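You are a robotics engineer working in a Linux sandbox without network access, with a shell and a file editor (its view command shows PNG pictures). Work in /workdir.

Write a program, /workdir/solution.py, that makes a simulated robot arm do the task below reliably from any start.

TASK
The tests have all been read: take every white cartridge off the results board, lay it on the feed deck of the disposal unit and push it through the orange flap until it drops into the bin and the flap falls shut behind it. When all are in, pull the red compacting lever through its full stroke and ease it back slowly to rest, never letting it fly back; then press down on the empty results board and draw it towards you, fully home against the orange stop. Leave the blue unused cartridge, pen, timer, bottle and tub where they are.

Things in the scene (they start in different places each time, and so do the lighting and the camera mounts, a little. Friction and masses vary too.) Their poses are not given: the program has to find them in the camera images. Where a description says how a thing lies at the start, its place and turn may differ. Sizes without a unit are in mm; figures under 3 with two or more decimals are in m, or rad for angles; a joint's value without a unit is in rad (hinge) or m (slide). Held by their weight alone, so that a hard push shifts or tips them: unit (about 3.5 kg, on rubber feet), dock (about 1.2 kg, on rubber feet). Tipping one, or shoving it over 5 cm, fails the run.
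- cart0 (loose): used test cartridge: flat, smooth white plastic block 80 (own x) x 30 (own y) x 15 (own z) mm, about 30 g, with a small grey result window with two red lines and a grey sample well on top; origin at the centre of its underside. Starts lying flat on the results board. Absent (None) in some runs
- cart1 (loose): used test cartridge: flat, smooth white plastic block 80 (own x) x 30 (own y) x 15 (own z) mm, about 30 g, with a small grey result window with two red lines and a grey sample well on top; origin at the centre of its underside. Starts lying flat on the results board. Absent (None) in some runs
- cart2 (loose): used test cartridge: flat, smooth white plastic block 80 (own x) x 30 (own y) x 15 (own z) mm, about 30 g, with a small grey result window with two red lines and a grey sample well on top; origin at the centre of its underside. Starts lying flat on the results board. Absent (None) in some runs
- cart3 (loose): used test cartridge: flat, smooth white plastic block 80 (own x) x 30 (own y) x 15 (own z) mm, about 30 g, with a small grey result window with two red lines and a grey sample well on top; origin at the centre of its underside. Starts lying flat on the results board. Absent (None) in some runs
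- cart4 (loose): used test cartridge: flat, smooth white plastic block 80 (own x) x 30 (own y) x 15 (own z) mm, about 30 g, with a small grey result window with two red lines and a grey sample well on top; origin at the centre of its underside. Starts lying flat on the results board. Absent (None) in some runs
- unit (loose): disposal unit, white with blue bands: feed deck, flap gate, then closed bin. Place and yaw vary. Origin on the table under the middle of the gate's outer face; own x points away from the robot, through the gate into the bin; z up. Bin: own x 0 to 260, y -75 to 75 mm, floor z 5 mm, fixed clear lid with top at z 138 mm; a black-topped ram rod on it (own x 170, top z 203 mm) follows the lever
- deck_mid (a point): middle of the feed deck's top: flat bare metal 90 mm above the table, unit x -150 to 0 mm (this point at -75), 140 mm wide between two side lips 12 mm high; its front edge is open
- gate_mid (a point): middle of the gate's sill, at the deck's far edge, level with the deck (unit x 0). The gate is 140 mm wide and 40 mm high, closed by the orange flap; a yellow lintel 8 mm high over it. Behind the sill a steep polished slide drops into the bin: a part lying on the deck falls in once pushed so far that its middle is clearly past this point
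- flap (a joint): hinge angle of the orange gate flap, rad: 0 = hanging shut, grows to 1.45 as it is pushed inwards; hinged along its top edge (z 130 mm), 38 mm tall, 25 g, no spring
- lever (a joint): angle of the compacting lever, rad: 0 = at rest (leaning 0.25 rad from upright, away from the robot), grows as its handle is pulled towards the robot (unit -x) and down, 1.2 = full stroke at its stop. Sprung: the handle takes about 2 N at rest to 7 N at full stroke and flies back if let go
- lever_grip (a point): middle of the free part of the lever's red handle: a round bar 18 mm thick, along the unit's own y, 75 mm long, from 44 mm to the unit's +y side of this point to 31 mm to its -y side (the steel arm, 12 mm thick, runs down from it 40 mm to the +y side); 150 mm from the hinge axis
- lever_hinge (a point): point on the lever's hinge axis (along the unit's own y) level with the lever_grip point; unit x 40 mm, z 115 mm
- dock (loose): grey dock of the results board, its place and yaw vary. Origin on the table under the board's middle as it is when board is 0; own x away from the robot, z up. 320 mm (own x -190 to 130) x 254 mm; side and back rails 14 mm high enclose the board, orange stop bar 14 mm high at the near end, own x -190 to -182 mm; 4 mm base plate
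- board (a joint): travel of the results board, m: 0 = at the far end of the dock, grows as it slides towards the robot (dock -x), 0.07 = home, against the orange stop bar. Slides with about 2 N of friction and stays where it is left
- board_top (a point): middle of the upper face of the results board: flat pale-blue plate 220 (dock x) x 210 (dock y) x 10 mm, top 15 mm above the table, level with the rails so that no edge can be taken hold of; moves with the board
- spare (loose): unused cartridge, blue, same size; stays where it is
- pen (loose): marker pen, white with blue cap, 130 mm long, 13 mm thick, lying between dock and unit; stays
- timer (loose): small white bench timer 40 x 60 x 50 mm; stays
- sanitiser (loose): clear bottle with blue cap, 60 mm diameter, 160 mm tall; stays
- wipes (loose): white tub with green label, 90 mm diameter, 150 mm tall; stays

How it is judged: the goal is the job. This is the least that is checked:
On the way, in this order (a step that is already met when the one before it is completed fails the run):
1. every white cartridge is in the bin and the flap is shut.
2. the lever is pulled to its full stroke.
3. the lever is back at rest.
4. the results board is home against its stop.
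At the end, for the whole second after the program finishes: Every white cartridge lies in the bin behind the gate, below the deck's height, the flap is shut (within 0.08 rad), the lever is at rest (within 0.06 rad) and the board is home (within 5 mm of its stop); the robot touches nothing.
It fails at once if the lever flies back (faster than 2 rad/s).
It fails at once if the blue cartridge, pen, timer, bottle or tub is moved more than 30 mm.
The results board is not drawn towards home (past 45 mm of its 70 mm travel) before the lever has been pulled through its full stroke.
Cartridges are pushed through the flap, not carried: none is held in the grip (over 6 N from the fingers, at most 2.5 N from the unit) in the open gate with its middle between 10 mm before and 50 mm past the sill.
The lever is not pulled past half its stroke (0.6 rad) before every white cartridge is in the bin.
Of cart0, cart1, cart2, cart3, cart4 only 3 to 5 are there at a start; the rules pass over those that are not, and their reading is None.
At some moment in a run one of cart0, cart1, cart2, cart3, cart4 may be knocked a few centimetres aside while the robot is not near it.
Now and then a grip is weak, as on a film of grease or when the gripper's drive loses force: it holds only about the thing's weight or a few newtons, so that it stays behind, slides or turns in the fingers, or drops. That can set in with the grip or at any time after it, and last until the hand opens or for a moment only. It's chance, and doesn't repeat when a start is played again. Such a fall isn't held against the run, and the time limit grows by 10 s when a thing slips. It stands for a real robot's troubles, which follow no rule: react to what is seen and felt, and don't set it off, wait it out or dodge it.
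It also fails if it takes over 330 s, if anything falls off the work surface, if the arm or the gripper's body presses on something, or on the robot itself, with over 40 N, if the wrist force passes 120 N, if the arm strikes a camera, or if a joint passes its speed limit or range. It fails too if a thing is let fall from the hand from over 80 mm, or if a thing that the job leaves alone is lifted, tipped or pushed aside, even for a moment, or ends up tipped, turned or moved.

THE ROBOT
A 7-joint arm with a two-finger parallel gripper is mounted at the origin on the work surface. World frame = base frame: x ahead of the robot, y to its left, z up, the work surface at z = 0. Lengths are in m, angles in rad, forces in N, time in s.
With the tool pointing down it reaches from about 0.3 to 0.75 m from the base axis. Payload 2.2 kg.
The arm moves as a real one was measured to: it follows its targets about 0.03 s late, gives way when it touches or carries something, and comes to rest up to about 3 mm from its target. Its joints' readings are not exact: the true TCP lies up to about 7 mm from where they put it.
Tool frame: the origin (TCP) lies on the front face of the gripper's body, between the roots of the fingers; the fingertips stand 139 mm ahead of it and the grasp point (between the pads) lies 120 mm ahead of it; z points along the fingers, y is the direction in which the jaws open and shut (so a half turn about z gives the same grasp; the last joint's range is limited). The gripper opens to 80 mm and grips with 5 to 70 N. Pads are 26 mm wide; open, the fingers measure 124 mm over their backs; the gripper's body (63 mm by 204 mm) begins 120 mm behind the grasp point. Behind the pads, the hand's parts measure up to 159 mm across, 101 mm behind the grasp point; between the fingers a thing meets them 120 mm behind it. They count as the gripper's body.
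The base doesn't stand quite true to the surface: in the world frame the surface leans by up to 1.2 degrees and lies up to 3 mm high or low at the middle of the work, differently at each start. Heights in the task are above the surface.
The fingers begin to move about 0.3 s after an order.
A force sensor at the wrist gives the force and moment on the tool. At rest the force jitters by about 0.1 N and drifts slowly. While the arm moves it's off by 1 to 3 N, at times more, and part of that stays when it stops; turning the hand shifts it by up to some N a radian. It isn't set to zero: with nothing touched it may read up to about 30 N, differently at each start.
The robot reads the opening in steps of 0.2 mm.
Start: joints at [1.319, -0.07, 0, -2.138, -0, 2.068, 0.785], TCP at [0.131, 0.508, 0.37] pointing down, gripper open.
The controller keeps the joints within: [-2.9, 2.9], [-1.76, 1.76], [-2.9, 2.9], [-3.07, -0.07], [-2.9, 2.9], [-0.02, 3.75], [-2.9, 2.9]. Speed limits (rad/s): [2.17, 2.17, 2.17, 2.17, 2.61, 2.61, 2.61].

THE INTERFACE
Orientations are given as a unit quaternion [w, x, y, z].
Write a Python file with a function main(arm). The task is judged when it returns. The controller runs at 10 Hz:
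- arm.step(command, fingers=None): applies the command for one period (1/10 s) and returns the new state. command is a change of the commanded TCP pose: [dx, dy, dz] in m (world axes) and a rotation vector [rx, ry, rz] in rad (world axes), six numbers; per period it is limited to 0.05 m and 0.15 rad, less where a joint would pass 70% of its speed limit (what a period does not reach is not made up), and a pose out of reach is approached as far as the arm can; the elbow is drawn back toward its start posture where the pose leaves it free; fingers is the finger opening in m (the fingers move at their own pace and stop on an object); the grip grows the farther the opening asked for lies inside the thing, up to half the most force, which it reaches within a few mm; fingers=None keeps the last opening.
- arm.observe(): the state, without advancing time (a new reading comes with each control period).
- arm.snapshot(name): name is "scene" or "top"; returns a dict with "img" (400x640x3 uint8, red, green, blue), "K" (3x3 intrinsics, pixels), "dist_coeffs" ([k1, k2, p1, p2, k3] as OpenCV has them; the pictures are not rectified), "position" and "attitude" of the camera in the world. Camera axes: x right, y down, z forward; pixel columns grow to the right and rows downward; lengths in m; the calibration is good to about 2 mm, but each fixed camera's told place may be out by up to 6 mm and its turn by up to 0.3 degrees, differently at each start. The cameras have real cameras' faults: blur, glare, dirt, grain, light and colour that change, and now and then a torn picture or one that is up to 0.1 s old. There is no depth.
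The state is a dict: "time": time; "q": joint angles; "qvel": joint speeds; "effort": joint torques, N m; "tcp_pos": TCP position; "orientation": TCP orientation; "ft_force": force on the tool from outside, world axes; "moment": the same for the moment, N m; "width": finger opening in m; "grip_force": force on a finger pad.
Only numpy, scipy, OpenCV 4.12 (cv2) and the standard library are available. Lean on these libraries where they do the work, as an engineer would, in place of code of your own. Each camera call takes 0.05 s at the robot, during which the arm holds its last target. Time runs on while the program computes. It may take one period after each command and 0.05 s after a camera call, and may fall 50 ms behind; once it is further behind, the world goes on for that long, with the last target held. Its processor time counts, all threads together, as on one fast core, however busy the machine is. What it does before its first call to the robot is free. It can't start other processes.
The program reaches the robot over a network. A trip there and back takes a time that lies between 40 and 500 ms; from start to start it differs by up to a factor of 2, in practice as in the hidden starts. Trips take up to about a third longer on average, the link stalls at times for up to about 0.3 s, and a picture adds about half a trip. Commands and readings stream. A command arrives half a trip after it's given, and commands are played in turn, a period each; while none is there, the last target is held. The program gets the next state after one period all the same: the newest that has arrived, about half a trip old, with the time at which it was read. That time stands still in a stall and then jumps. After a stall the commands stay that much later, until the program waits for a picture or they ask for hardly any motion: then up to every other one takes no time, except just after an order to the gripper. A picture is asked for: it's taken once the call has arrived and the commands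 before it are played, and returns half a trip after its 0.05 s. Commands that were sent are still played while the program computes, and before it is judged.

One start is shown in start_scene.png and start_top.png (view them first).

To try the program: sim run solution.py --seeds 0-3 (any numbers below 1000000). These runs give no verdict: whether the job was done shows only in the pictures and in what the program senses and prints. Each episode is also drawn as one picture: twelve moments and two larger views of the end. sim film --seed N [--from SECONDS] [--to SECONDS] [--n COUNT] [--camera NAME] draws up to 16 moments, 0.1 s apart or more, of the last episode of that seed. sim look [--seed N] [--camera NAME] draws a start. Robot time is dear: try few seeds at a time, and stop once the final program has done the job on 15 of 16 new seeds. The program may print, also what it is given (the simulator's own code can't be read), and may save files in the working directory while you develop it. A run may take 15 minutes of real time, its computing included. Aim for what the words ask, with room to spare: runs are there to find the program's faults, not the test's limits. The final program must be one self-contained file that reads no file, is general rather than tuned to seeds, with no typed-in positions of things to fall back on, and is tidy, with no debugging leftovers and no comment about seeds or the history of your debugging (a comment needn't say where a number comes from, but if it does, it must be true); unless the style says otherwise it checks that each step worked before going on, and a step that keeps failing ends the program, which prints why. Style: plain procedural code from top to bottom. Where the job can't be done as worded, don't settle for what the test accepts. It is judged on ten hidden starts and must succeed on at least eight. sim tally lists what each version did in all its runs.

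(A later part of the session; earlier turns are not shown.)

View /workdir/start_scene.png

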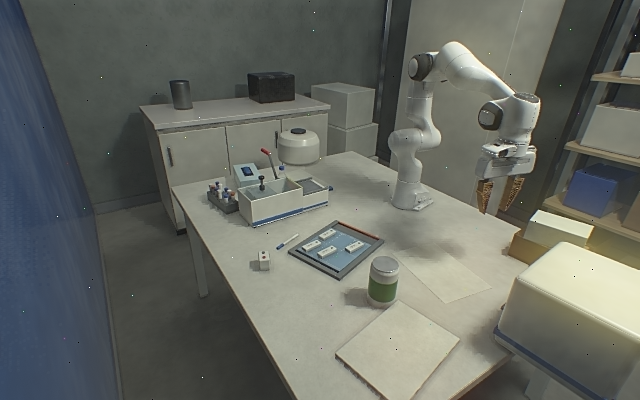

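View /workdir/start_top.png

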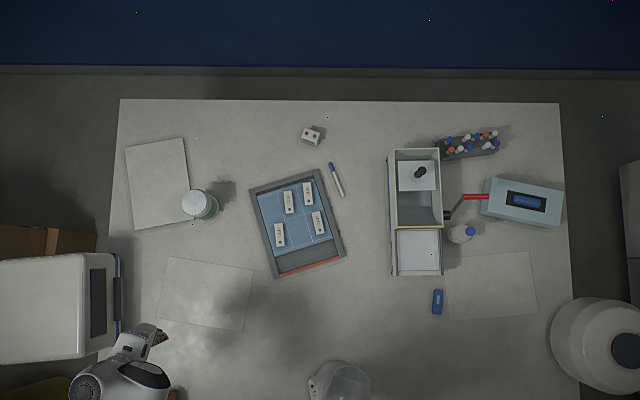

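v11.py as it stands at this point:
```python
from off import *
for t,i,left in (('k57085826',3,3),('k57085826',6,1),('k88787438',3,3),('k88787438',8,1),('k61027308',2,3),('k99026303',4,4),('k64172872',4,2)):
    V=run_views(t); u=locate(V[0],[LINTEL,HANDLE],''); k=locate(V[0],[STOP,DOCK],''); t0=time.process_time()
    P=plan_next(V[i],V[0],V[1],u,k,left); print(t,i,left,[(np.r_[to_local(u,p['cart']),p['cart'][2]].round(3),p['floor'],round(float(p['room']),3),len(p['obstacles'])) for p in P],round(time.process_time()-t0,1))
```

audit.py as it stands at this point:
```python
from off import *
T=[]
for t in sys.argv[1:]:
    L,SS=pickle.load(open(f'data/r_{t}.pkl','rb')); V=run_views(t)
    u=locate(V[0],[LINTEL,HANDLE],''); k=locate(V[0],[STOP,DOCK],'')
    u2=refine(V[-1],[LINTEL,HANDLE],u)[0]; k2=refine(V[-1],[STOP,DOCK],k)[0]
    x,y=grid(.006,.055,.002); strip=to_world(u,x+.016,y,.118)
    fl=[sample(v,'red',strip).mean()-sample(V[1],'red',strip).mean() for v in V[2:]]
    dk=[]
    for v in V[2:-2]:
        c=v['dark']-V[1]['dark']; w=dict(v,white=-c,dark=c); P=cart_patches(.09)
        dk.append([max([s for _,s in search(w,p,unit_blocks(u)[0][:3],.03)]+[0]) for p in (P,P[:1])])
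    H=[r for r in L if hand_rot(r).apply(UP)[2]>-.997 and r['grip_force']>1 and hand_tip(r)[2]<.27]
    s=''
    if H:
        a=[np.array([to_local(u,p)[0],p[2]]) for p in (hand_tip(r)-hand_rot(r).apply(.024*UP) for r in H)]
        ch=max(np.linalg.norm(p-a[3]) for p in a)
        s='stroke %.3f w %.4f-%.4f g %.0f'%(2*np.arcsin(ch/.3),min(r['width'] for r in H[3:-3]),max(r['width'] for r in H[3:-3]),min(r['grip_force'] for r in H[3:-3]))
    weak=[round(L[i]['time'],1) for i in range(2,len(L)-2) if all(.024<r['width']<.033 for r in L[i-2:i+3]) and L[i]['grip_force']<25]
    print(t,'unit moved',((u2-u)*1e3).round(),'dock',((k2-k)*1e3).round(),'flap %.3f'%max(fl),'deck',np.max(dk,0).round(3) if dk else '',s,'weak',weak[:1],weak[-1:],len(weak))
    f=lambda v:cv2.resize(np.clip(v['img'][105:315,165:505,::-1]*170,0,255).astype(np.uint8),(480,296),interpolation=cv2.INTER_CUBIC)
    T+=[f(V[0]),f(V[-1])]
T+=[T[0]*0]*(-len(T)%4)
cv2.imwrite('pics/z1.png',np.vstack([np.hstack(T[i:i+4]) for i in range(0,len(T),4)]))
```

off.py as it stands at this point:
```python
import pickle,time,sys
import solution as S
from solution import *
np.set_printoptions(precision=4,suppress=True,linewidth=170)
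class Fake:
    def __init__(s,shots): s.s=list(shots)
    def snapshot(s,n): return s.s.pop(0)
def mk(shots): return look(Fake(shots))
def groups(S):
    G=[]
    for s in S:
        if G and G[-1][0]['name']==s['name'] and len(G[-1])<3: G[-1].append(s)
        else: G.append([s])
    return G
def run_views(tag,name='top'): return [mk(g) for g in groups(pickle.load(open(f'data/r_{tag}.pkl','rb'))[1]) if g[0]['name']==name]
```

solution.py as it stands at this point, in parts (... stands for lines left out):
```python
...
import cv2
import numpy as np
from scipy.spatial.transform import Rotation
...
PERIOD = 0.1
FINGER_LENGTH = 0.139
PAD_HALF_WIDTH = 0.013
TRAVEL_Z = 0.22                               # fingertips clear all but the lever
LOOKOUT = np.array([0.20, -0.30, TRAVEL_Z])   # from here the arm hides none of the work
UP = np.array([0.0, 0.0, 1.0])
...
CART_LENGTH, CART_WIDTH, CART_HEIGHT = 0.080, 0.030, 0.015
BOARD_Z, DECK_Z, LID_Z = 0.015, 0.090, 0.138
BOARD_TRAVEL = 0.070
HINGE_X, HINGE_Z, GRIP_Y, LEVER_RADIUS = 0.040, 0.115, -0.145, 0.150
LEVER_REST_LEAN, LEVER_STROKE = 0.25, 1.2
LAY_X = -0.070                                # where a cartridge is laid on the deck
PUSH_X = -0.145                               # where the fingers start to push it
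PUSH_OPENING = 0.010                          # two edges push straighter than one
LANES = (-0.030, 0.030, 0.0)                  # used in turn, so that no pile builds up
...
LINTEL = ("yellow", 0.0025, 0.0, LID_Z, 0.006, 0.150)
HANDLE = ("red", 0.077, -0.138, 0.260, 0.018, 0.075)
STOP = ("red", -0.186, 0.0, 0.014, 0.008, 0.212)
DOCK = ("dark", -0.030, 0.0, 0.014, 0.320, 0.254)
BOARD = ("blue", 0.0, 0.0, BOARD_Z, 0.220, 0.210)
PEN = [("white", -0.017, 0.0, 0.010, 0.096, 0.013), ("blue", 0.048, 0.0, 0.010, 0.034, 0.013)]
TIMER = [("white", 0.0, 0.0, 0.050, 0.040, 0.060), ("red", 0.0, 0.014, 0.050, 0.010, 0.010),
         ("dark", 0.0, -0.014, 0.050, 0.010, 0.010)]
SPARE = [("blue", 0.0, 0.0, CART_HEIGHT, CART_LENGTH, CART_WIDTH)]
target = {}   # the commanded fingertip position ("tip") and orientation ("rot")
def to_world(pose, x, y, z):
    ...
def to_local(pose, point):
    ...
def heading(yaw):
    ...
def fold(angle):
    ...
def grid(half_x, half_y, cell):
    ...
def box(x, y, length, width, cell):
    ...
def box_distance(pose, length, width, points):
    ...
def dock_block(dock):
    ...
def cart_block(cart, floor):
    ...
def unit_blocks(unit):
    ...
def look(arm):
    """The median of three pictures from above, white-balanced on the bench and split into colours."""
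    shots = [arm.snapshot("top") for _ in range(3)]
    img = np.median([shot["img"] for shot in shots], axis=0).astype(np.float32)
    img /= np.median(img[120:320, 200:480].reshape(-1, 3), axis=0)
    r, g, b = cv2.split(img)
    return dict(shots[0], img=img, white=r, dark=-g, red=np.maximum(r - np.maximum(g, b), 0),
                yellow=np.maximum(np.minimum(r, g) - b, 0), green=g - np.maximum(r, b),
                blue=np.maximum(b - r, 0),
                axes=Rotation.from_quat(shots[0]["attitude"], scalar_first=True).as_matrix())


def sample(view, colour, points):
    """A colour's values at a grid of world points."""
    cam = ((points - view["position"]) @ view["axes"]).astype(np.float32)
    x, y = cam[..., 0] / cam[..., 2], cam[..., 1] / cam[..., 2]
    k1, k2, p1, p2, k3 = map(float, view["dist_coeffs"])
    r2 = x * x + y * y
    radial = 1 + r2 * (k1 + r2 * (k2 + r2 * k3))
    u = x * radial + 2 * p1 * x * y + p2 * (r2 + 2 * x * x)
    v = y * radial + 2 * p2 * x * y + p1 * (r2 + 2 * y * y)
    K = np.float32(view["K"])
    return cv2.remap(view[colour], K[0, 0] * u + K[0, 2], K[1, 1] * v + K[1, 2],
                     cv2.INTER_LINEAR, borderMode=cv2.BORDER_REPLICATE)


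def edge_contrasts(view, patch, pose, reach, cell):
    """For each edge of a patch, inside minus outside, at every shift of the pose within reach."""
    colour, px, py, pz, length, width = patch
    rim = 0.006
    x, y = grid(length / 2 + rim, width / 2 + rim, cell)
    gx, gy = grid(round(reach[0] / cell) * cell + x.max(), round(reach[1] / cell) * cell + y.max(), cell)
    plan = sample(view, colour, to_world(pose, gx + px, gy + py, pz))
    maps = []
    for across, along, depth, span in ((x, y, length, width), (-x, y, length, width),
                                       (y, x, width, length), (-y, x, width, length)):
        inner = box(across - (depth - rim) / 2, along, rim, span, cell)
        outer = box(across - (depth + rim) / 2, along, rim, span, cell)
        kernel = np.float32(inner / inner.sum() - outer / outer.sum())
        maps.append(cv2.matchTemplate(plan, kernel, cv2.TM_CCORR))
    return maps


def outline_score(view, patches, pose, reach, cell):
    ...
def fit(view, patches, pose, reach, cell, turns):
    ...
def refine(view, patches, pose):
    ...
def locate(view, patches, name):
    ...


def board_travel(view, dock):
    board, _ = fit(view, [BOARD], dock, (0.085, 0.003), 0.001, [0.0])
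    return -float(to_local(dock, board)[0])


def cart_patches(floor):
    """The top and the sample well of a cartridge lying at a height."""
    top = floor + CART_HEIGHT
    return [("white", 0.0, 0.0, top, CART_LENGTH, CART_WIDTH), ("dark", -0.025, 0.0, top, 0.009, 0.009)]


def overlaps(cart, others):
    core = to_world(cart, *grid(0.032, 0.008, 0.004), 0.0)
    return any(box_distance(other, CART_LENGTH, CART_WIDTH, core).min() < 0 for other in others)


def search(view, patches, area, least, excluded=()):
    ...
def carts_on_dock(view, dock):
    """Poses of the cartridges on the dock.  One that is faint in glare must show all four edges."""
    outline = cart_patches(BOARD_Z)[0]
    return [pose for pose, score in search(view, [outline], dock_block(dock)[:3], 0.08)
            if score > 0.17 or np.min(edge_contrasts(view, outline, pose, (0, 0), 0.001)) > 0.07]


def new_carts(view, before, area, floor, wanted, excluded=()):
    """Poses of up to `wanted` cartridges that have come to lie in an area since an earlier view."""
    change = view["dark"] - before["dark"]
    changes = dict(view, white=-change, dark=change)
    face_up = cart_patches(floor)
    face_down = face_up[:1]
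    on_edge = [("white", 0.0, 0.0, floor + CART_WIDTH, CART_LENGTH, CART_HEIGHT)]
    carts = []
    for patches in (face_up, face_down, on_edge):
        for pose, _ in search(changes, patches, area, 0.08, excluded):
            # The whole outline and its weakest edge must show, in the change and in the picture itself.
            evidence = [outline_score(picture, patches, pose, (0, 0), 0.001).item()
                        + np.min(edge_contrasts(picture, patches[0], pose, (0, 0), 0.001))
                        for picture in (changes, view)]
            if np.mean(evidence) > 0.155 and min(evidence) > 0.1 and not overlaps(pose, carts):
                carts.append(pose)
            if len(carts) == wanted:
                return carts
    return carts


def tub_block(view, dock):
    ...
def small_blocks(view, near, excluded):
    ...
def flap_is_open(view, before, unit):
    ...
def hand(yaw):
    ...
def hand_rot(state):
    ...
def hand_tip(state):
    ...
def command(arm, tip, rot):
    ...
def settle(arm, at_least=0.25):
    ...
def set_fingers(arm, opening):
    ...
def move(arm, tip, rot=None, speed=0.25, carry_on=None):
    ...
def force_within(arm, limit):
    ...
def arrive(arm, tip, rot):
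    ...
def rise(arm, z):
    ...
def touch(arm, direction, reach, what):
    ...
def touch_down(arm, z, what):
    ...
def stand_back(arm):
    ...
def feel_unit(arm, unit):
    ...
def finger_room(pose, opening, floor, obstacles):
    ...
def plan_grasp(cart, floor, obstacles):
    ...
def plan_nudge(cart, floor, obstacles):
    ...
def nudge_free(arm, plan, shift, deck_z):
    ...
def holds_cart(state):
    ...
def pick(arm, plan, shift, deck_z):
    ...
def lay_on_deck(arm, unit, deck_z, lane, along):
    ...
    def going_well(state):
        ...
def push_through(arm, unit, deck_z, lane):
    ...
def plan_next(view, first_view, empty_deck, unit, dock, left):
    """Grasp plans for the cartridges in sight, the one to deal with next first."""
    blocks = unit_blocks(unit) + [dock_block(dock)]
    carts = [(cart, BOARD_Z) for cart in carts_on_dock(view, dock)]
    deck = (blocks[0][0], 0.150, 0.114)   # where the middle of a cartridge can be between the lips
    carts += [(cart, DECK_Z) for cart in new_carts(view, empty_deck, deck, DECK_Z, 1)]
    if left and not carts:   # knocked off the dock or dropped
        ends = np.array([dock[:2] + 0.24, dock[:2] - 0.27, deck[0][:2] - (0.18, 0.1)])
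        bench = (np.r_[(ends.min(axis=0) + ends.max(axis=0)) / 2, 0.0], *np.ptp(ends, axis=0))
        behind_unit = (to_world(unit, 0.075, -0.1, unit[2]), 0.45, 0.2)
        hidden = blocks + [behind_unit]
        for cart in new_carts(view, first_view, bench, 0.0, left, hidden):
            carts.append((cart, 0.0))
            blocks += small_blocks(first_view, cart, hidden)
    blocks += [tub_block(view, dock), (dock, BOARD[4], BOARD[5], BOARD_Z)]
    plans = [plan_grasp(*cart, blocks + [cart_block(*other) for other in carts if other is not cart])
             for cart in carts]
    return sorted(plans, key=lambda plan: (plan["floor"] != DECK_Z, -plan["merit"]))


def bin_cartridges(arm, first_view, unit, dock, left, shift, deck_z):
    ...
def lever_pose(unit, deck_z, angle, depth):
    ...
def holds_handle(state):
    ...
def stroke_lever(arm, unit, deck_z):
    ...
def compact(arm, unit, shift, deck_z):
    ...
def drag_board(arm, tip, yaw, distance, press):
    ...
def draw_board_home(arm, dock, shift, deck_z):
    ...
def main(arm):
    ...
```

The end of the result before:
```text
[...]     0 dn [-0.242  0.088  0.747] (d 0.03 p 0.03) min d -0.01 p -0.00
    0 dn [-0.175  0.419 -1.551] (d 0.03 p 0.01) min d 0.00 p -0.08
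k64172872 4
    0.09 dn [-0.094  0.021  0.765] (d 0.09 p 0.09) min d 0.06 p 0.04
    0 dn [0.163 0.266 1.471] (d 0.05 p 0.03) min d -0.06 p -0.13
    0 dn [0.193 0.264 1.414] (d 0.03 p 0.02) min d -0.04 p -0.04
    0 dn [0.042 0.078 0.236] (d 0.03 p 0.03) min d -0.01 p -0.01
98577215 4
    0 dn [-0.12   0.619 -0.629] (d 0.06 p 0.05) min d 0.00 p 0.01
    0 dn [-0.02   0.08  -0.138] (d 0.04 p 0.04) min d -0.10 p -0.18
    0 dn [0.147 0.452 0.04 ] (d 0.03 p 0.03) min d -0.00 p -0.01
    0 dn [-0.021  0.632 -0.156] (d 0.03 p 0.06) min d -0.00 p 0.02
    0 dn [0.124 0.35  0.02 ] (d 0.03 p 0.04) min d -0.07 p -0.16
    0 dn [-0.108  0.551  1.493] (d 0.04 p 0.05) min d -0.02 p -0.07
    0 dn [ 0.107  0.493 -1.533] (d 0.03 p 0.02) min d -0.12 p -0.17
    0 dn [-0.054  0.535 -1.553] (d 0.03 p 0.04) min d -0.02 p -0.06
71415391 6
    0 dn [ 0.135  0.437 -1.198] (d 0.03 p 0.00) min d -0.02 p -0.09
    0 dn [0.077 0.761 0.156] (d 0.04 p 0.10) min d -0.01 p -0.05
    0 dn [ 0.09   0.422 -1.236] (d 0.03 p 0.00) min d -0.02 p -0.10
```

```bash
cd /workdir; python3 - <<'E'
s=open('solution.py').read()
def rep(a,b):
    global s
    assert s.count(a)==1,a
    s=s.replace(a,b)
def between(a,b,new):
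    global s
    i=s.index(a); j=s.index(b,i) if b else len(s)
    s=s[:i]+new+s[j:]
rep('''    """For each edge of a patch, inside minus outside, at every shift of the pose within reach."""
''','''    """For each edge of a patch, inside minus outside, at every shift of the pose within reach.

    For the colour "shade", a step in brightness counts whichever way it goes.
    """
''')
between('    maps = []\n    for across','    return maps','''    maps = []
    for axis, across, along, depth, span in ((0, x, y, length, width), (0, -x, y, length, width),
                                             (1, y, x, width, length), (1, -y, x, width, length)):
        if colour == "shade":
            slopes = np.abs(np.gradient(plan, cell / rim))
            edge = box(across - depth / 2, along, rim, span - rim, cell)
            source, kernel = slopes[axis] - slopes[1 - axis], edge / edge.sum()
        else:
            inner = box(across - (depth - rim) / 2, along, rim, span, cell)
            outer = box(across - (depth + rim) / 2, along, rim, span, cell)
            source, kernel = plan, inner / inner.sum() - outer / outer.sum()
        maps.append(cv2.matchTemplate(np.float32(source), np.float32(kernel), cv2.TM_CCORR))
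''')
between('def cart_patches','def overlaps','')
rep('PEN = [','CART = ("white", 0.0, 0.0, BOARD_Z + CART_HEIGHT, CART_LENGTH, CART_WIDTH)\nPEN = [')
rep('''    outline = cart_patches(BOARD_Z)[0]
''',''); rep('search(view, [outline],','search(view, [CART],'); rep('edge_contrasts(view, outline,','edge_contrasts(view, CART,')
between('    change = view["dark"]','            # The whole outline','''    changes = dict(view, shade=view["shade"] - before["shade"])
    flat = ("shade", 0.0, 0.0, floor + CART_HEIGHT, CART_LENGTH, CART_WIDTH)
    on_edge = ("shade", 0.0, 0.0, floor + CART_WIDTH, CART_LENGTH, CART_HEIGHT)
    carts = []
    for patch, least in ((flat, 0.12), (on_edge, 0.15)):
        for pose, _ in search(changes, [patch], area, 0.07, excluded):
''')
rep('outline_score(picture, patches,','outline_score(picture, [patch],'); rep('picture, patches[0],','picture, patch,')
rep('np.mean(evidence) > 0.155 and min(evidence) > 0.1 and','min(evidence) > least and')
between('    return dict(shots[0], img=img','def sample','''    return dict(shots[0], axes=Rotation.from_quat(shots[0]["attitude"], scalar_first=True).as_matrix(),
                img=img, white=r, shade=g, dark=-g, green=g - np.maximum(r, b),
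                red=np.maximum(r - np.maximum(g, b), 0), yellow=np.maximum(np.minimum(r, g) - b, 0),
                blue=np.maximum(b - r, 0))


''')
between('        hidden = blocks + [behind_unit]','    plans = [plan_grasp(*cart','''        for cart in new_carts(view, first_view, bench, 0.0, left, unit_blocks(unit) + [behind_unit, board]):
            carts.append((cart, BOARD_Z if box_distance(*dock_block(dock)[:3], cart) < 0 else 0.0))
            blocks += small_blocks(first_view, cart, blocks)
    blocks.append(tub_block(view, dock))
''')
rep('''    blocks = unit_blocks(unit) + [dock_block(dock)]
''','''    board = (dock, BOARD[4], BOARD[5], BOARD_Z)
    blocks = unit_blocks(unit) + [dock_block(dock), board]
''')
open('solution.py','w').write(s)
s=open('audit.py').read()
between("        c=v['dark']","    H=[","        dk.append([len(new_carts(v,V[1],(unit_blocks(u)[0][0],.15,.114),.09,1))])\n")
open('audit.py','w').write(s)
E
cat > v11.py <<'E'
from off import *
from multiprocessing import Pool
def job(t):
    V=run_views(t); u=locate(V[0],[LINTEL,HANDLE],''); k=locate(V[0],[STOP,DOCK],''); o=t+'\n'; S.carts_on_dock=lambda *a:[]; S.small_blocks=lambda *a:[]
    for i in range(2,min(len(V),10)):
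        t0=time.process_time(); P=plan_next(V[i],V[0],V[1],u,k,2)
        o+='   %d '%i+' '.join(str(np.r_[to_local(u,p['cart']),p['cart'][2],p['floor']].round(2)) for p in P)+' %.0fs\n'%(time.process_time()-t0)
    return o
with Pool(4) as p: print(''.join(p.map(job,['n74802153','n45739683','m57085826','m45739683','k57085826','k61027308','71415391','98577215'],1)))
E
python3 v11.py
```

```text
n74802153
   2 [-0.08  0.1  -0.16  0.  ] 1s
   3 [-0.04 -0.03  0.02  0.09] 0s
   4 [-0.08  0.1  -0.16  0.  ] 2s
   5 [-0.08  0.1  -0.16  0.  ] 2s
   6 [-0.08  0.1  -0.16  0.  ] 2s
   7 [-0.08  0.1  -0.14  0.  ] 2s
   8 [-0.15  0.11 -0.1   0.  ] 2s
   9 [-0.15  0.11 -0.1   0.  ] 2s
n45739683
   2 [-0.08  0.1  -0.06  0.  ] 1s
   3 [-0.03 -0.03  0.    0.09] 0s
   4 [-0.08  0.1  -0.06  0.  ] 1s
   5 [-0.08  0.1  -0.06  0.  ] 1s
   6 [-0.15  0.11 -0.04  0.  ] 1s
   7 [-0.15  0.11 -0.06  0.  ] 1s
   8 [-0.15  0.11 -0.04  0.  ] 1s
   9 [-0.15  0.11 -0.06  0.  ] 1s
m57085826
   2 [-0.09  0.14 -1.57  0.  ] 1s
   3 [-0.07  0.03  0.33  0.09] 0s
   4 [-0.09  0.14 -1.57  0.  ] 1s
   5 [-0.08  0.14 -1.37  0.  ] [-0.15  0.1   0.35  0.  ] 1s
   6 [-0.08  0.14 -1.39  0.  ] [-0.15  0.1   0.35  0.  ] 1s
   7 [-0.15  0.1   0.35  0.  ] 2s
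   8 [-0.15  0.1   0.35  0.  ] 1s
   9 [-0.15  0.1   0.35  0.  ] 2s
m45739683
   2  1s
   3 [-0.04 -0.03  0.    0.09] 0s
   4  1s
   5  1s
   6  1s
   7  1s
   8  3s
   9  2s
k57085826
   2 [-0.12  0.12 -1.33  0.  ] 1s
   3 [-0.07  0.03  0.33  0.09] 0s
   4 [-0.06  0.02  0.39  0.09] 0s
   5 [-0.12  0.12 -1.37  0.  ] 1s
   6 [-0.12  0.12 -1.31  0.  ] 1s
   7 [-0.12  0.12 -1.35  0.  ] 1s
   8 [-0.12  0.11 -1.37  0.  ] 3s
   9 [-0.11  0.12 -1.37  0.  ] 3s
k61027308
   2 [-0.07  0.19 -0.24  0.  ] [-0.    0.23 -0.53  0.  ] 1s
   3 [-0.03 -0.03 -0.06  0.09] 0s
   4 [-0.03 -0.03  0.04  0.09] 0s
   5 [-0.07  0.19 -0.24  0.  ] [-0.    0.23 -0.53  0.  ] 1s
   6 [-0.01  0.21 -0.53  0.  ] [-0.07  0.19 -0.22  0.  ] 1s
   7 [-0.07  0.01 -0.49  0.09] 0s
   8 [-0.01  0.21 -0.65  0.  ] 2s
   9 [-0.01  0.21 -0.67  0.  ] 2s
71415391
   2  1s
   3  2s
   4  2s
   5  2s
   6  1s
   7  2s
   8  2s
   9  2s
98577215
   2  1s
   3  2s
   4  2s
   5  1s
   6  1s
   7  2s
```

```bash
cd /workdir; sed -i 's/img=img, white=r/white=r/' solution.py; python3 - <<'E'
s=open('off.py').read()
s=s.replace("def mk(shots): return look(Fake(shots))","def mk(shots):\n    v=look(Fake(shots)); im=np.median([s['img'] for s in shots],0).astype(np.float32); v['img']=im/np.median(im[120:320,200:480].reshape(-1,3),axis=0); return v")
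open('off.py','w').write(s)
E
sed -n '225,$p' solution.py; awk 'length>115' solution.py; wc -l solution.py
```

```text
def new_carts(view, before, area, floor, wanted, excluded=()):
    """Poses of up to `wanted` cartridges that have come to lie in an area since an earlier view."""
    changes = dict(view, shade=view["shade"] - before["shade"])
    flat = ("shade", 0.0, 0.0, floor + CART_HEIGHT, CART_LENGTH, CART_WIDTH)
    on_edge = ("shade", 0.0, 0.0, floor + CART_WIDTH, CART_LENGTH, CART_HEIGHT)
    carts = []
    for patch, least in ((flat, 0.12), (on_edge, 0.15)):
        for pose, _ in search(changes, [patch], area, 0.07, excluded):
            # The whole outline and its weakest edge must show, in the change and in the picture itself.
            evidence = [outline_score(picture, [patch], pose, (0, 0), 0.001).item()
                        + np.min(edge_contrasts(picture, patch, pose, (0, 0), 0.001))
                        for picture in (changes, view)]
            if min(evidence) > least and not overlaps(pose, carts):
                carts.append(pose)
            if len(carts) == wanted:
                return carts
    return carts


def tub_block(view, dock):
    """The tub, from the crescent of its green label that faces the camera."""
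    points = to_world(dock, *grid(0.4, 0.4, 0.004), 0.07)
    green = cv2.GaussianBlur(sample(view, "green", points), (0, 0), 3)
    label = points[np.unravel_index(green.argmax(), green.shape)]
    away = np.arctan2(label[1] - view["position"][1], label[0] - view["position"][0])
    return to_world((label[0], label[1], away), 0.04, 0.0, away), 0.09, 0.09, 0.15


def small_blocks(view, near, excluded):
    """The pen, the timer and the blue cartridge, as far as they lie near a pose."""
    things = ((PEN, 0.130, 0.013, 0.013), (TIMER, 0.040, 0.060, 0.050),
              (SPARE, CART_LENGTH, CART_WIDTH, CART_HEIGHT))
    return [(pose, *size) for patches, *size in things
            for pose, _ in search(view, patches, (near, 0.26, 0.26), 0.12, excluded)[:1]]


def flap_is_open(view, before, unit):
    """A raised flap shows orange through the lid, just behind the lintel."""
    x, y = grid(0.006, 0.055, 0.002)
    strip = to_world(unit, x + 0.016, y, 0.118)
    return sample(view, "red", strip).mean() - sample(before, "red", strip).mean() > 0.04


# ---------------------------------------------------------------- moving

def hand(yaw):
    """Fingers straight down, jaws opening across the given heading."""
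    return Rotation.from_euler("xz", [np.pi, yaw])


def hand_rot(state):
    return Rotation.from_quat(state["orientation"], scalar_first=True)


def hand_tip(state):
    return state["tcp_pos"] + hand_rot(state).apply(FINGER_LENGTH * UP)


def command(arm, tip, rot):
    """Send the hand to a nearby pose in one period."""
    fingers = FINGER_LENGTH * UP
    shift = (tip - rot.apply(fingers)) - (target["tip"] - target["rot"].apply(fingers))
    turn = (rot * target["rot"].inv()).as_rotvec()
    target.update(tip=tip, rot=rot)
    return arm.step(np.r_[shift, turn])


def settle(arm, at_least=0.25):
    """Hold still until fresh readings show the hand and the fingers at rest."""
    state = arm.observe()
    until = state["time"] + at_least
    for step in range(1, 30):
        last, state = state, arm.step(np.zeros(6))
        if (step * PERIOD >= at_least and state["time"] > max(until, last["time"] + PERIOD / 2)
                and np.linalg.norm(hand_tip(state) - hand_tip(last)) < 0.0004
                and abs(state["width"] - last["width"]) < 0.0005):
            break
    return state


def set_fingers(arm, opening):
    arm.step(np.zeros(6), opening)
    return settle(arm, 0.6)


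def move(arm, tip, rot=None, speed=0.25, carry_on=None):
    """Move smoothly along a line.  Returns False if carry_on(state) cut the move short."""
    start, start_rot = target["tip"], target["rot"]
    turn = np.zeros(3) if rot is None else (rot * start_rot.inv()).as_rotvec()
    length = np.linalg.norm(tip - start)
    steps = int(max(length / speed, np.linalg.norm(turn) / 0.6, np.sqrt(length / 0.15)) / PERIOD) + 1
    for share in (1 - np.cos(np.linspace(0, np.pi, steps + 1)[1:])) / 2:
        state = command(arm, start + share * (tip - start), Rotation.from_rotvec(share * turn) * start_rot)
        if carry_on and not carry_on(state):
            return False
    return True


def force_within(arm, limit):
    """A test of whether the wrist force is still near what it is now."""
    free = arm.observe()["ft_force"]
    return lambda state: np.linalg.norm(state["ft_force"] - free) < limit


def arrive(arm, tip, rot):
    """Move through free space and make sure that the hand got there."""
    for _ in range(3):
        move(arm, tip, rot)
        state = settle(arm)
        if np.linalg.norm(hand_tip(state) - tip) < 0.005 and (hand_rot(state) * rot.inv()).magnitude() < 0.03:
            return
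        target.update(tip=hand_tip(state), rot=hand_rot(state))
    raise RuntimeError(f"the hand cannot reach {np.round(tip, 3)}")


def rise(arm, z):
    move(arm, np.r_[target["tip"][:2], max(z, target["tip"][2])])


def touch(arm, direction, reach, what):
    """Creep on until something is felt.  Returns where the fingertips are then."""
    free = settle(arm)["ft_force"]
    step = 0.015 * PERIOD
    for _ in range(int(reach / step)):
        state = command(arm, target["tip"] + step * direction, target["rot"])
        if (free - state["ft_force"]) @ direction > 3.0:
            state = settle(arm)
            if (free - state["ft_force"]) @ direction > 3.0:
                return hand_tip(state)
    raise RuntimeError(f"the {what} was not felt where it was seen")


def touch_down(arm, z, what):
    """Go down briskly to height z, unless something is in the way, then creep down to a touch."""
    if not move(arm, np.r_[target["tip"][:2], z], speed=0.1, carry_on=force_within(arm, 9)):
        move(arm, hand_tip(arm.observe()) + 0.01 * UP)
    return touch(arm, -UP, target["tip"][2] - z + 0.06, what)[2]


def stand_back(arm):
    """Take the arm out of the way and look at the bench from above."""
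    rise(arm, TRAVEL_Z)
    arrive(arm, LOOKOUT, hand(0.0))
    return look(arm)


def feel_unit(arm, unit):
    """Touch the deck, both its lips and the lintel.

    Returns what to add to a pose seen from above to get it as the arm measures
    it, and the deck's height as the arm measures it.
    """
    ahead, left = heading(unit[2]), heading(unit[2] + np.pi / 2)
    arm.step(np.zeros(6), 0.070)
    arrive(arm, to_world(unit, -0.05, 0.0, TRAVEL_Z), hand(unit[2]))
    deck_z = touch_down(arm, DECK_Z + 0.02, "deck")
    lips = []
    for side in (left, -left):
        move(arm, to_world(unit, -0.05, 0.0, deck_z + 0.005))
        lips.append(to_local(unit, touch(arm, side, 0.06, "deck's lip"))[1])
    move(arm, to_world(unit, -0.04, np.mean(lips), deck_z + 0.008))
    gate = to_local(unit, touch(arm, ahead, 0.06, "lintel"))[0] + PAD_HALF_WIDTH
    move(arm, to_world(unit, -0.05, np.mean(lips), deck_z + 0.02))
    return gate * ahead + np.mean(lips) * left, deck_z


# ---------------------------------------------------------------- cartridges

def finger_room(pose, opening, floor, obstacles):
    """The least gap between the obstacles and the wedge-shaped fingers standing at a pose."""
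    room = 1.0
    for where, length, width, top in obstacles:
        if top > floor + 0.003:
            back = opening / 2 + np.linspace(0, 0.004 + 0.3 * (top - floor), 5)
            x, y = np.meshgrid(np.linspace(-PAD_HALF_WIDTH, PAD_HALF_WIDTH, 7), np.r_[back, -back])
            if top - floor > FINGER_LENGTH:   # tall enough to meet the gripper's body
                x, y = grid(0.034, 0.102, 0.017)
            room = min(room, box_distance(where, length, width, to_world(pose, x, y, 0.0)).min())
    return room


def plan_grasp(cart, floor, obstacles):
    """The roomiest way to take a cartridge across its width, near its middle if possible."""
    cart = np.r_[cart[:2], fold(cart[2])]
    plans = []
    for along in (0.0, 0.012, -0.012, 0.024, -0.024):
        for opening, aside in ((0.052, 0.0), (0.046, 0.0), (0.046, 0.004), (0.046, -0.004), (0.040, 0.0)):
            pose = to_world(cart, along, aside, cart[2])
            room = min(finger_room(pose, opening, floor, obstacles), (opening - CART_WIDTH) / 2 - abs(aside))
            plans.append(dict(cart=cart, floor=floor, obstacles=obstacles, pose=pose, along=along,
                              opening=opening, room=room, merit=room - 0.15 * abs(along)))
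    return max(plans, key=lambda plan: plan["merit"])


def plan_nudge(cart, floor, obstacles):
    """How to push a hemmed-in cartridge free: the hand's pose at the start, and the push."""
    gap = 0.008
    core = to_world(cart, *grid(0.036, 0.012, 0.004), 0.0)
    options = []
    for quarter, half in enumerate([CART_LENGTH / 2, CART_WIDTH / 2] * 2):
        way = heading(cart[2] + quarter * np.pi / 2)
        for distance in (0.03, 0.05, 0.08, 0.12):
            path = core + np.outer(np.linspace(0.01, distance, 8), way)[:, None, None]
            passage = min(box_distance(*block[:3], path).min() for block in obstacles if block[3] > floor)
            overhangs = any(box_distance(*block[:3], cart + distance * way) > -0.01
                            for block in obstacles if block[3] == floor)
            grasp = plan_grasp(cart + distance * way, floor, obstacles)["merit"]
            push = (distance + gap) * way
            for yaw in fold(cart[2] + np.array([0, np.pi / 2])):
                start = np.r_[cart[:2], yaw] - (half + PAD_HALF_WIDTH + gap) * way
                room = min(finger_room(start + share * push, PUSH_OPENING, floor, obstacles)
                           for share in (0, 0.5, 1))
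                options.append((min(grasp, room, passage + 0.008) - 0.03 * distance - overhangs, start, push))
    return max(options, key=lambda option: option[0])[1:]


def nudge_free(arm, plan, shift, deck_z):
    """Feel for the cartridge's top, then go down beside it and push it to where there is room."""
    start, push = plan_nudge(plan["cart"], plan["floor"], plan["obstacles"])
    expected_z = plan["floor"] + CART_HEIGHT + deck_z - DECK_Z
    arm.step(np.zeros(6), PUSH_OPENING)
    arrive(arm, to_world(plan["cart"] + shift, 0, 0, TRAVEL_Z), hand(start[2]))
    unhindered = force_within(arm, 7)
    top_z = touch_down(arm, expected_z + 0.025, "cartridge")
    rise(arm, top_z + 0.01)
    if abs(top_z - expected_z) < 0.025:
        low = to_world(start + shift, 0, 0, top_z - 0.010)
        for tip in (np.r_[low[:2], top_z + 0.01], low, low + push):
            if not move(arm, tip, speed=0.03, carry_on=unhindered):
                break
        move(arm, hand_tip(settle(arm)) - 0.005 * push / np.linalg.norm(push))


def holds_cart(state):
    return CART_HEIGHT - 0.004 < state["width"] < CART_WIDTH + 0.004


def pick(arm, plan, shift, deck_z):
    """Grip a cartridge.  Returns whether it is held firmly."""
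    pose = plan["pose"] + shift
    arm.step(np.zeros(6), plan["opening"])
    arrive(arm, to_world(pose, 0, 0, TRAVEL_Z), hand(pose[2]))
    floor_z = touch_down(arm, plan["floor"] + deck_z - DECK_Z + 0.03, "surface under the cartridge")
    move(arm, to_world(pose, 0, 0, floor_z + 0.002))
    state = set_fingers(arm, 0.005)
    if holds_cart(state) and state["grip_force"] > 12:
        return True
    set_fingers(arm, plan["opening"])
    return False


def lay_on_deck(arm, unit, deck_z, lane, along):
    """Carry the held cartridge round the bin and set it down.  Returns whether it got there."""
    unhindered = force_within(arm, 14)

    def going_well(state):
        return holds_cart(state) and unhindered(state)

    start = target["tip"]
    x, high = LAY_X + along, deck_z + 0.04
    if to_local(unit, start)[1] > 0.17:   # stay low as far as the deck, so that a fall is short
        low = start[2] + 0.04
        route = [(np.r_[start[:2], low], None, 0.05),
                 (to_world(unit, x - 0.03, 0.17, low), hand(unit[2]), 0.15),
                 (to_world(unit, x - 0.03, 0.15, high), None, 0.1)]
    else:
        route = [(np.r_[start[:2], high], None, 0.05),
                 (to_world(unit, x - 0.03, to_local(unit, start)[1], high), hand(unit[2]), 0.1)]
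    route.append((to_world(unit, x, lane, high), None, 0.12))
    if not all(move(arm, *leg, carry_on=going_well) for leg in route):
        move(arm, hand_tip(arm.observe()))
        if settle(arm)["width"] > 0.008:   # snagged or turned, but still held: put it back
            move(arm, np.r_[start[:2], target["tip"][2]])
            move(arm, touch(arm, -UP, 0.2, "surface to put the cartridge back on"))
            set_fingers(arm, min(arm.observe()["width"] + 0.018, 0.08))
        return False
    laid_z = touch_down(arm, deck_z + 0.012, "deck")
    move(arm, to_world(unit, x, lane, laid_z + 0.001))
    laid = holds_cart(arm.observe())
    set_fingers(arm, 0.045)
    return laid and laid_z < deck_z + 0.012


def push_through(arm, unit, deck_z, lane):
    """Get behind the cartridge and push it in with the edges of the nearly shut fingers."""
    z = deck_z + 0.005
    move(arm, to_world(unit, PUSH_X, lane, z), speed=0.1)
    state = set_fingers(arm, PUSH_OPENING)
    if state["width"] > PUSH_OPENING + 0.002:   # the fingers have shut on the cartridge, not behind it
        set_fingers(arm, 0.045)
        return
    move(arm, to_world(unit, -PAD_HALF_WIDTH - 0.004, lane, z), speed=0.05, carry_on=force_within(arm, 10))
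    settle(arm)
    move(arm, target["tip"] - 0.03 * heading(unit[2]))


def plan_next(view, first_view, empty_deck, unit, dock, left):
    """Grasp plans for the cartridges in sight, the one to deal with next first."""
    board = (dock, BOARD[4], BOARD[5], BOARD_Z)
    blocks = unit_blocks(unit) + [dock_block(dock), board]
    carts = [(cart, BOARD_Z) for cart in carts_on_dock(view, dock)]
    deck = (blocks[0][0], 0.150, 0.114)   # where the middle of a cartridge can be between the lips
    carts += [(cart, DECK_Z) for cart in new_carts(view, empty_deck, deck, DECK_Z, 1)]
    if left and not carts:   # knocked off the dock or dropped
        ends = np.array([dock[:2] + 0.24, dock[:2] - 0.27, deck[0][:2] - (0.18, 0.1)])
        bench = (np.r_[(ends.min(axis=0) + ends.max(axis=0)) / 2, 0.0], *np.ptp(ends, axis=0))
        behind_unit = (to_world(unit, 0.075, -0.1, unit[2]), 0.45, 0.2)
        for cart in new_carts(view, first_view, bench, 0.0, left, unit_blocks(unit) + [behind_unit, board]):
            carts.append((cart, BOARD_Z if box_distance(*dock_block(dock)[:3], cart) < 0 else 0.0))
            blocks += small_blocks(first_view, cart, blocks)
    blocks.append(tub_block(view, dock))
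    plans = [plan_grasp(*cart, blocks + [cart_block(*other) for other in carts if other is not cart])
             for cart in carts]
    return sorted(plans, key=lambda plan: (plan["floor"] != DECK_Z, -plan["merit"]))


def bin_cartridges(arm, first_view, unit, dock, left, shift, deck_z):
    """Bin the `left` cartridges, with a fresh look at the bench after every attempt."""
    view = empty_deck = stand_back(arm)
    binned, tries, pushed = 0, 0, False
    while True:
        jammed = flap_is_open(view, empty_deck, unit)
        plans = plan_next(view, first_view, empty_deck, unit, dock, left - pushed)
        if pushed and not jammed and all(plan["floor"] != DECK_Z for plan in plans):
            left, binned, tries = left - 1, binned + 1, 0
            print(f"Cartridge {binned} is in the bin.")
        left, pushed, lane = max(left, len(plans)), False, LANES[binned % len(LANES)]
        if left == 0 and not jammed:
            return
        if tries == 6:
            raise RuntimeError(f"six tries in a row binned nothing, with {left} cartridge(s) left")
        tries += 1

        if jammed:
            print("The flap has not shut; pushing again.")
            arm.step(np.zeros(6), PUSH_OPENING)
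            arrive(arm, to_world(unit + shift, PUSH_X, lane, TRAVEL_Z), hand(unit[2]))
            push_through(arm, unit + shift, deck_z, lane)
            pushed = True
        elif not plans:
            print("A cartridge is missing; looking again.")
        elif plans[0]["room"] < 0.004 and tries % 3:   # every third try is a grasp, however tight
            print("There is no room for the fingers; pushing a cartridge free.")
            nudge_free(arm, plans[0], shift, deck_z)
        elif not pick(arm, plans[0], shift, deck_z):
            print("The grip missed or is weak.")
        elif not lay_on_deck(arm, unit + shift, deck_z, lane, plans[0]["along"]):
            print("The cartridge slipped on the way to the deck.")
        else:
            push_through(arm, unit + shift, deck_z, lane)
            pushed = True
        view = stand_back(arm)


# ---------------------------------------------------------------- lever

def lever_pose(unit, deck_z, angle, depth):
    """Hand pose with the handle `depth` behind the fingertips.

    The jaws shut along the handle's path and the hand leans with the lever, so
    the spring presses the handle into a pad.
    """
    ahead = heading(unit[2])
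    swing, lean = angle - LEVER_REST_LEAN, 0.1 + 0.4 * angle
    hinge = to_world(unit, HINGE_X, GRIP_Y, HINGE_Z + deck_z - DECK_Z)
    handle = hinge + LEVER_RADIUS * (np.cos(swing) * UP - np.sin(swing) * ahead)
    rot = Rotation.from_rotvec(lean * np.cross(ahead, UP)) * hand(unit[2] - np.pi / 2)
    return handle + rot.apply(depth * UP), rot


def holds_handle(state):
    return 0.012 < state["width"] < 0.022 and state["grip_force"] > 12


def stroke_lever(arm, unit, deck_z):
    """Grip the handle, pull it until its stop is felt, ease it back and let go.

    Returns whether the stop was reached.
    """
    depth = 0.024
    tip, rot = lever_pose(unit, deck_z, 0.0, depth)
    above = lever_pose(unit, deck_z, 0.0, -0.05)[0]
    arm.step(np.zeros(6), 0.05)
    rise(arm, above[2])
    arrive(arm, above, rot)
    arrive(arm, tip, rot)
    free = arm.observe()["ft_force"]
    state = set_fingers(arm, 0.005)

    angle, spring, at_stop = 0.0, 0.0, False
    while holds_handle(state) and not at_stop and angle < LEVER_STROKE + 0.15:
        swing = angle - LEVER_REST_LEAN
        load = (state["ft_force"] - free) @ (np.cos(swing) * heading(unit[2]) + np.sin(swing) * UP)
        if angle < LEVER_STROKE - 0.05:
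            if load > 18:
                break
            spring += 0.3 * (load - spring)
        at_stop = angle > LEVER_STROKE and load > spring + 4.5
        angle += np.clip(min(angle / 2, (LEVER_STROKE - 0.05 - angle) / 4), 0.008, 0.035)
        state = command(arm, *lever_pose(unit, deck_z, angle, depth))
    settle(arm)

    for share in (1 + np.cos(np.linspace(0, np.pi, 10 + int(angle / 0.03)))) / 2:
        command(arm, *lever_pose(unit, deck_z, share * angle, depth))
    settle(arm)
    set_fingers(arm, 0.06)
    move(arm, above)
    move(arm, np.r_[LOOKOUT[:2], above[2]], hand(0.0))
    return at_stop


def compact(arm, unit, shift, deck_z):
    for _ in range(4):
        at_stop = stroke_lever(arm, unit + shift, deck_z)
        view = stand_back(arm)
        unit, _ = refine(view, [LINTEL, HANDLE], unit)
        if fit(view, [HANDLE], unit, (0.003, 0.003), 0.001, [0.0])[1] < 0.08:
            raise RuntimeError("the lever has not come back to rest")
        if at_stop:
            return
        print("The lever did not reach its stop; trying again.")
    raise RuntimeError("the lever could not be pulled through its full stroke")


# ---------------------------------------------------------------- board

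def drag_board(arm, tip, yaw, distance, press):
    """Press the fingertips on the board at `tip` and draw it back by `distance`, or until it is stopped."""
    arm.step(np.zeros(6), 0.02)
    arrive(arm, np.r_[tip[:2], TRAVEL_Z], hand(yaw))
    free = arm.observe()["ft_force"]
    touch_down(arm, tip[2] + 0.018, "board")
    state = arm.observe()
    step, resistance = 0.02 * PERIOD, []
    for advance in [0.0] * 5 + [step] * int(distance / step):
        give = np.clip(1e-4 * (state["ft_force"][2] - free[2] - press), -0.001, 0.001)
        state = command(arm, target["tip"] - advance * heading(yaw) + give * UP, target["rot"])
        resistance.append(state["ft_force"] @ heading(yaw))
        if len(resistance) > 18 and min(resistance[-2:]) > np.median(resistance[10:]) + 3:
            break
    move(arm, hand_tip(settle(arm)) + 0.003 * UP, speed=0.02)


def draw_board_home(arm, dock, shift, deck_z):
    travel = board_travel(stand_back(arm), dock)
    for press in (12, 16, 20, 24):
        tip = to_world(dock + shift, 0.02 - travel, 0.0, BOARD_Z + deck_z - DECK_Z)
        drag_board(arm, tip, dock[2], BOARD_TRAVEL - travel + 0.016, press)
        view = stand_back(arm)
        dock, _ = refine(view, [STOP, DOCK], dock)
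        travel = board_travel(view, dock)
        if travel > BOARD_TRAVEL - 0.0025:
            return
        print("The board is not home yet.")
    raise RuntimeError("the results board will not slide home")


# ---------------------------------------------------------------- the job

def main(arm):
    state = arm.observe()
    target.update(tip=hand_tip(state), rot=hand_rot(state))
    try:
        view = look(arm)
        unit = locate(view, [LINTEL, HANDLE], "disposal unit")
        dock = locate(view, [STOP, DOCK], "dock")
        count = len(carts_on_dock(view, dock))
        if count == 0:
            raise RuntimeError("no cartridge can be seen on the results board")
        print(f"{count} cartridges are on the board.")
        shift, deck_z = feel_unit(arm, unit)
        bin_cartridges(arm, view, unit, dock, count, shift, deck_z)
        compact(arm, unit, shift, deck_z)
        draw_board_home(arm, dock, shift, deck_z)
        print("Done: cartridges binned, lever pulled and eased back, board home.")
    except RuntimeError as reason:
        print(f"Stopped: {reason}.")
701 solution.py
```

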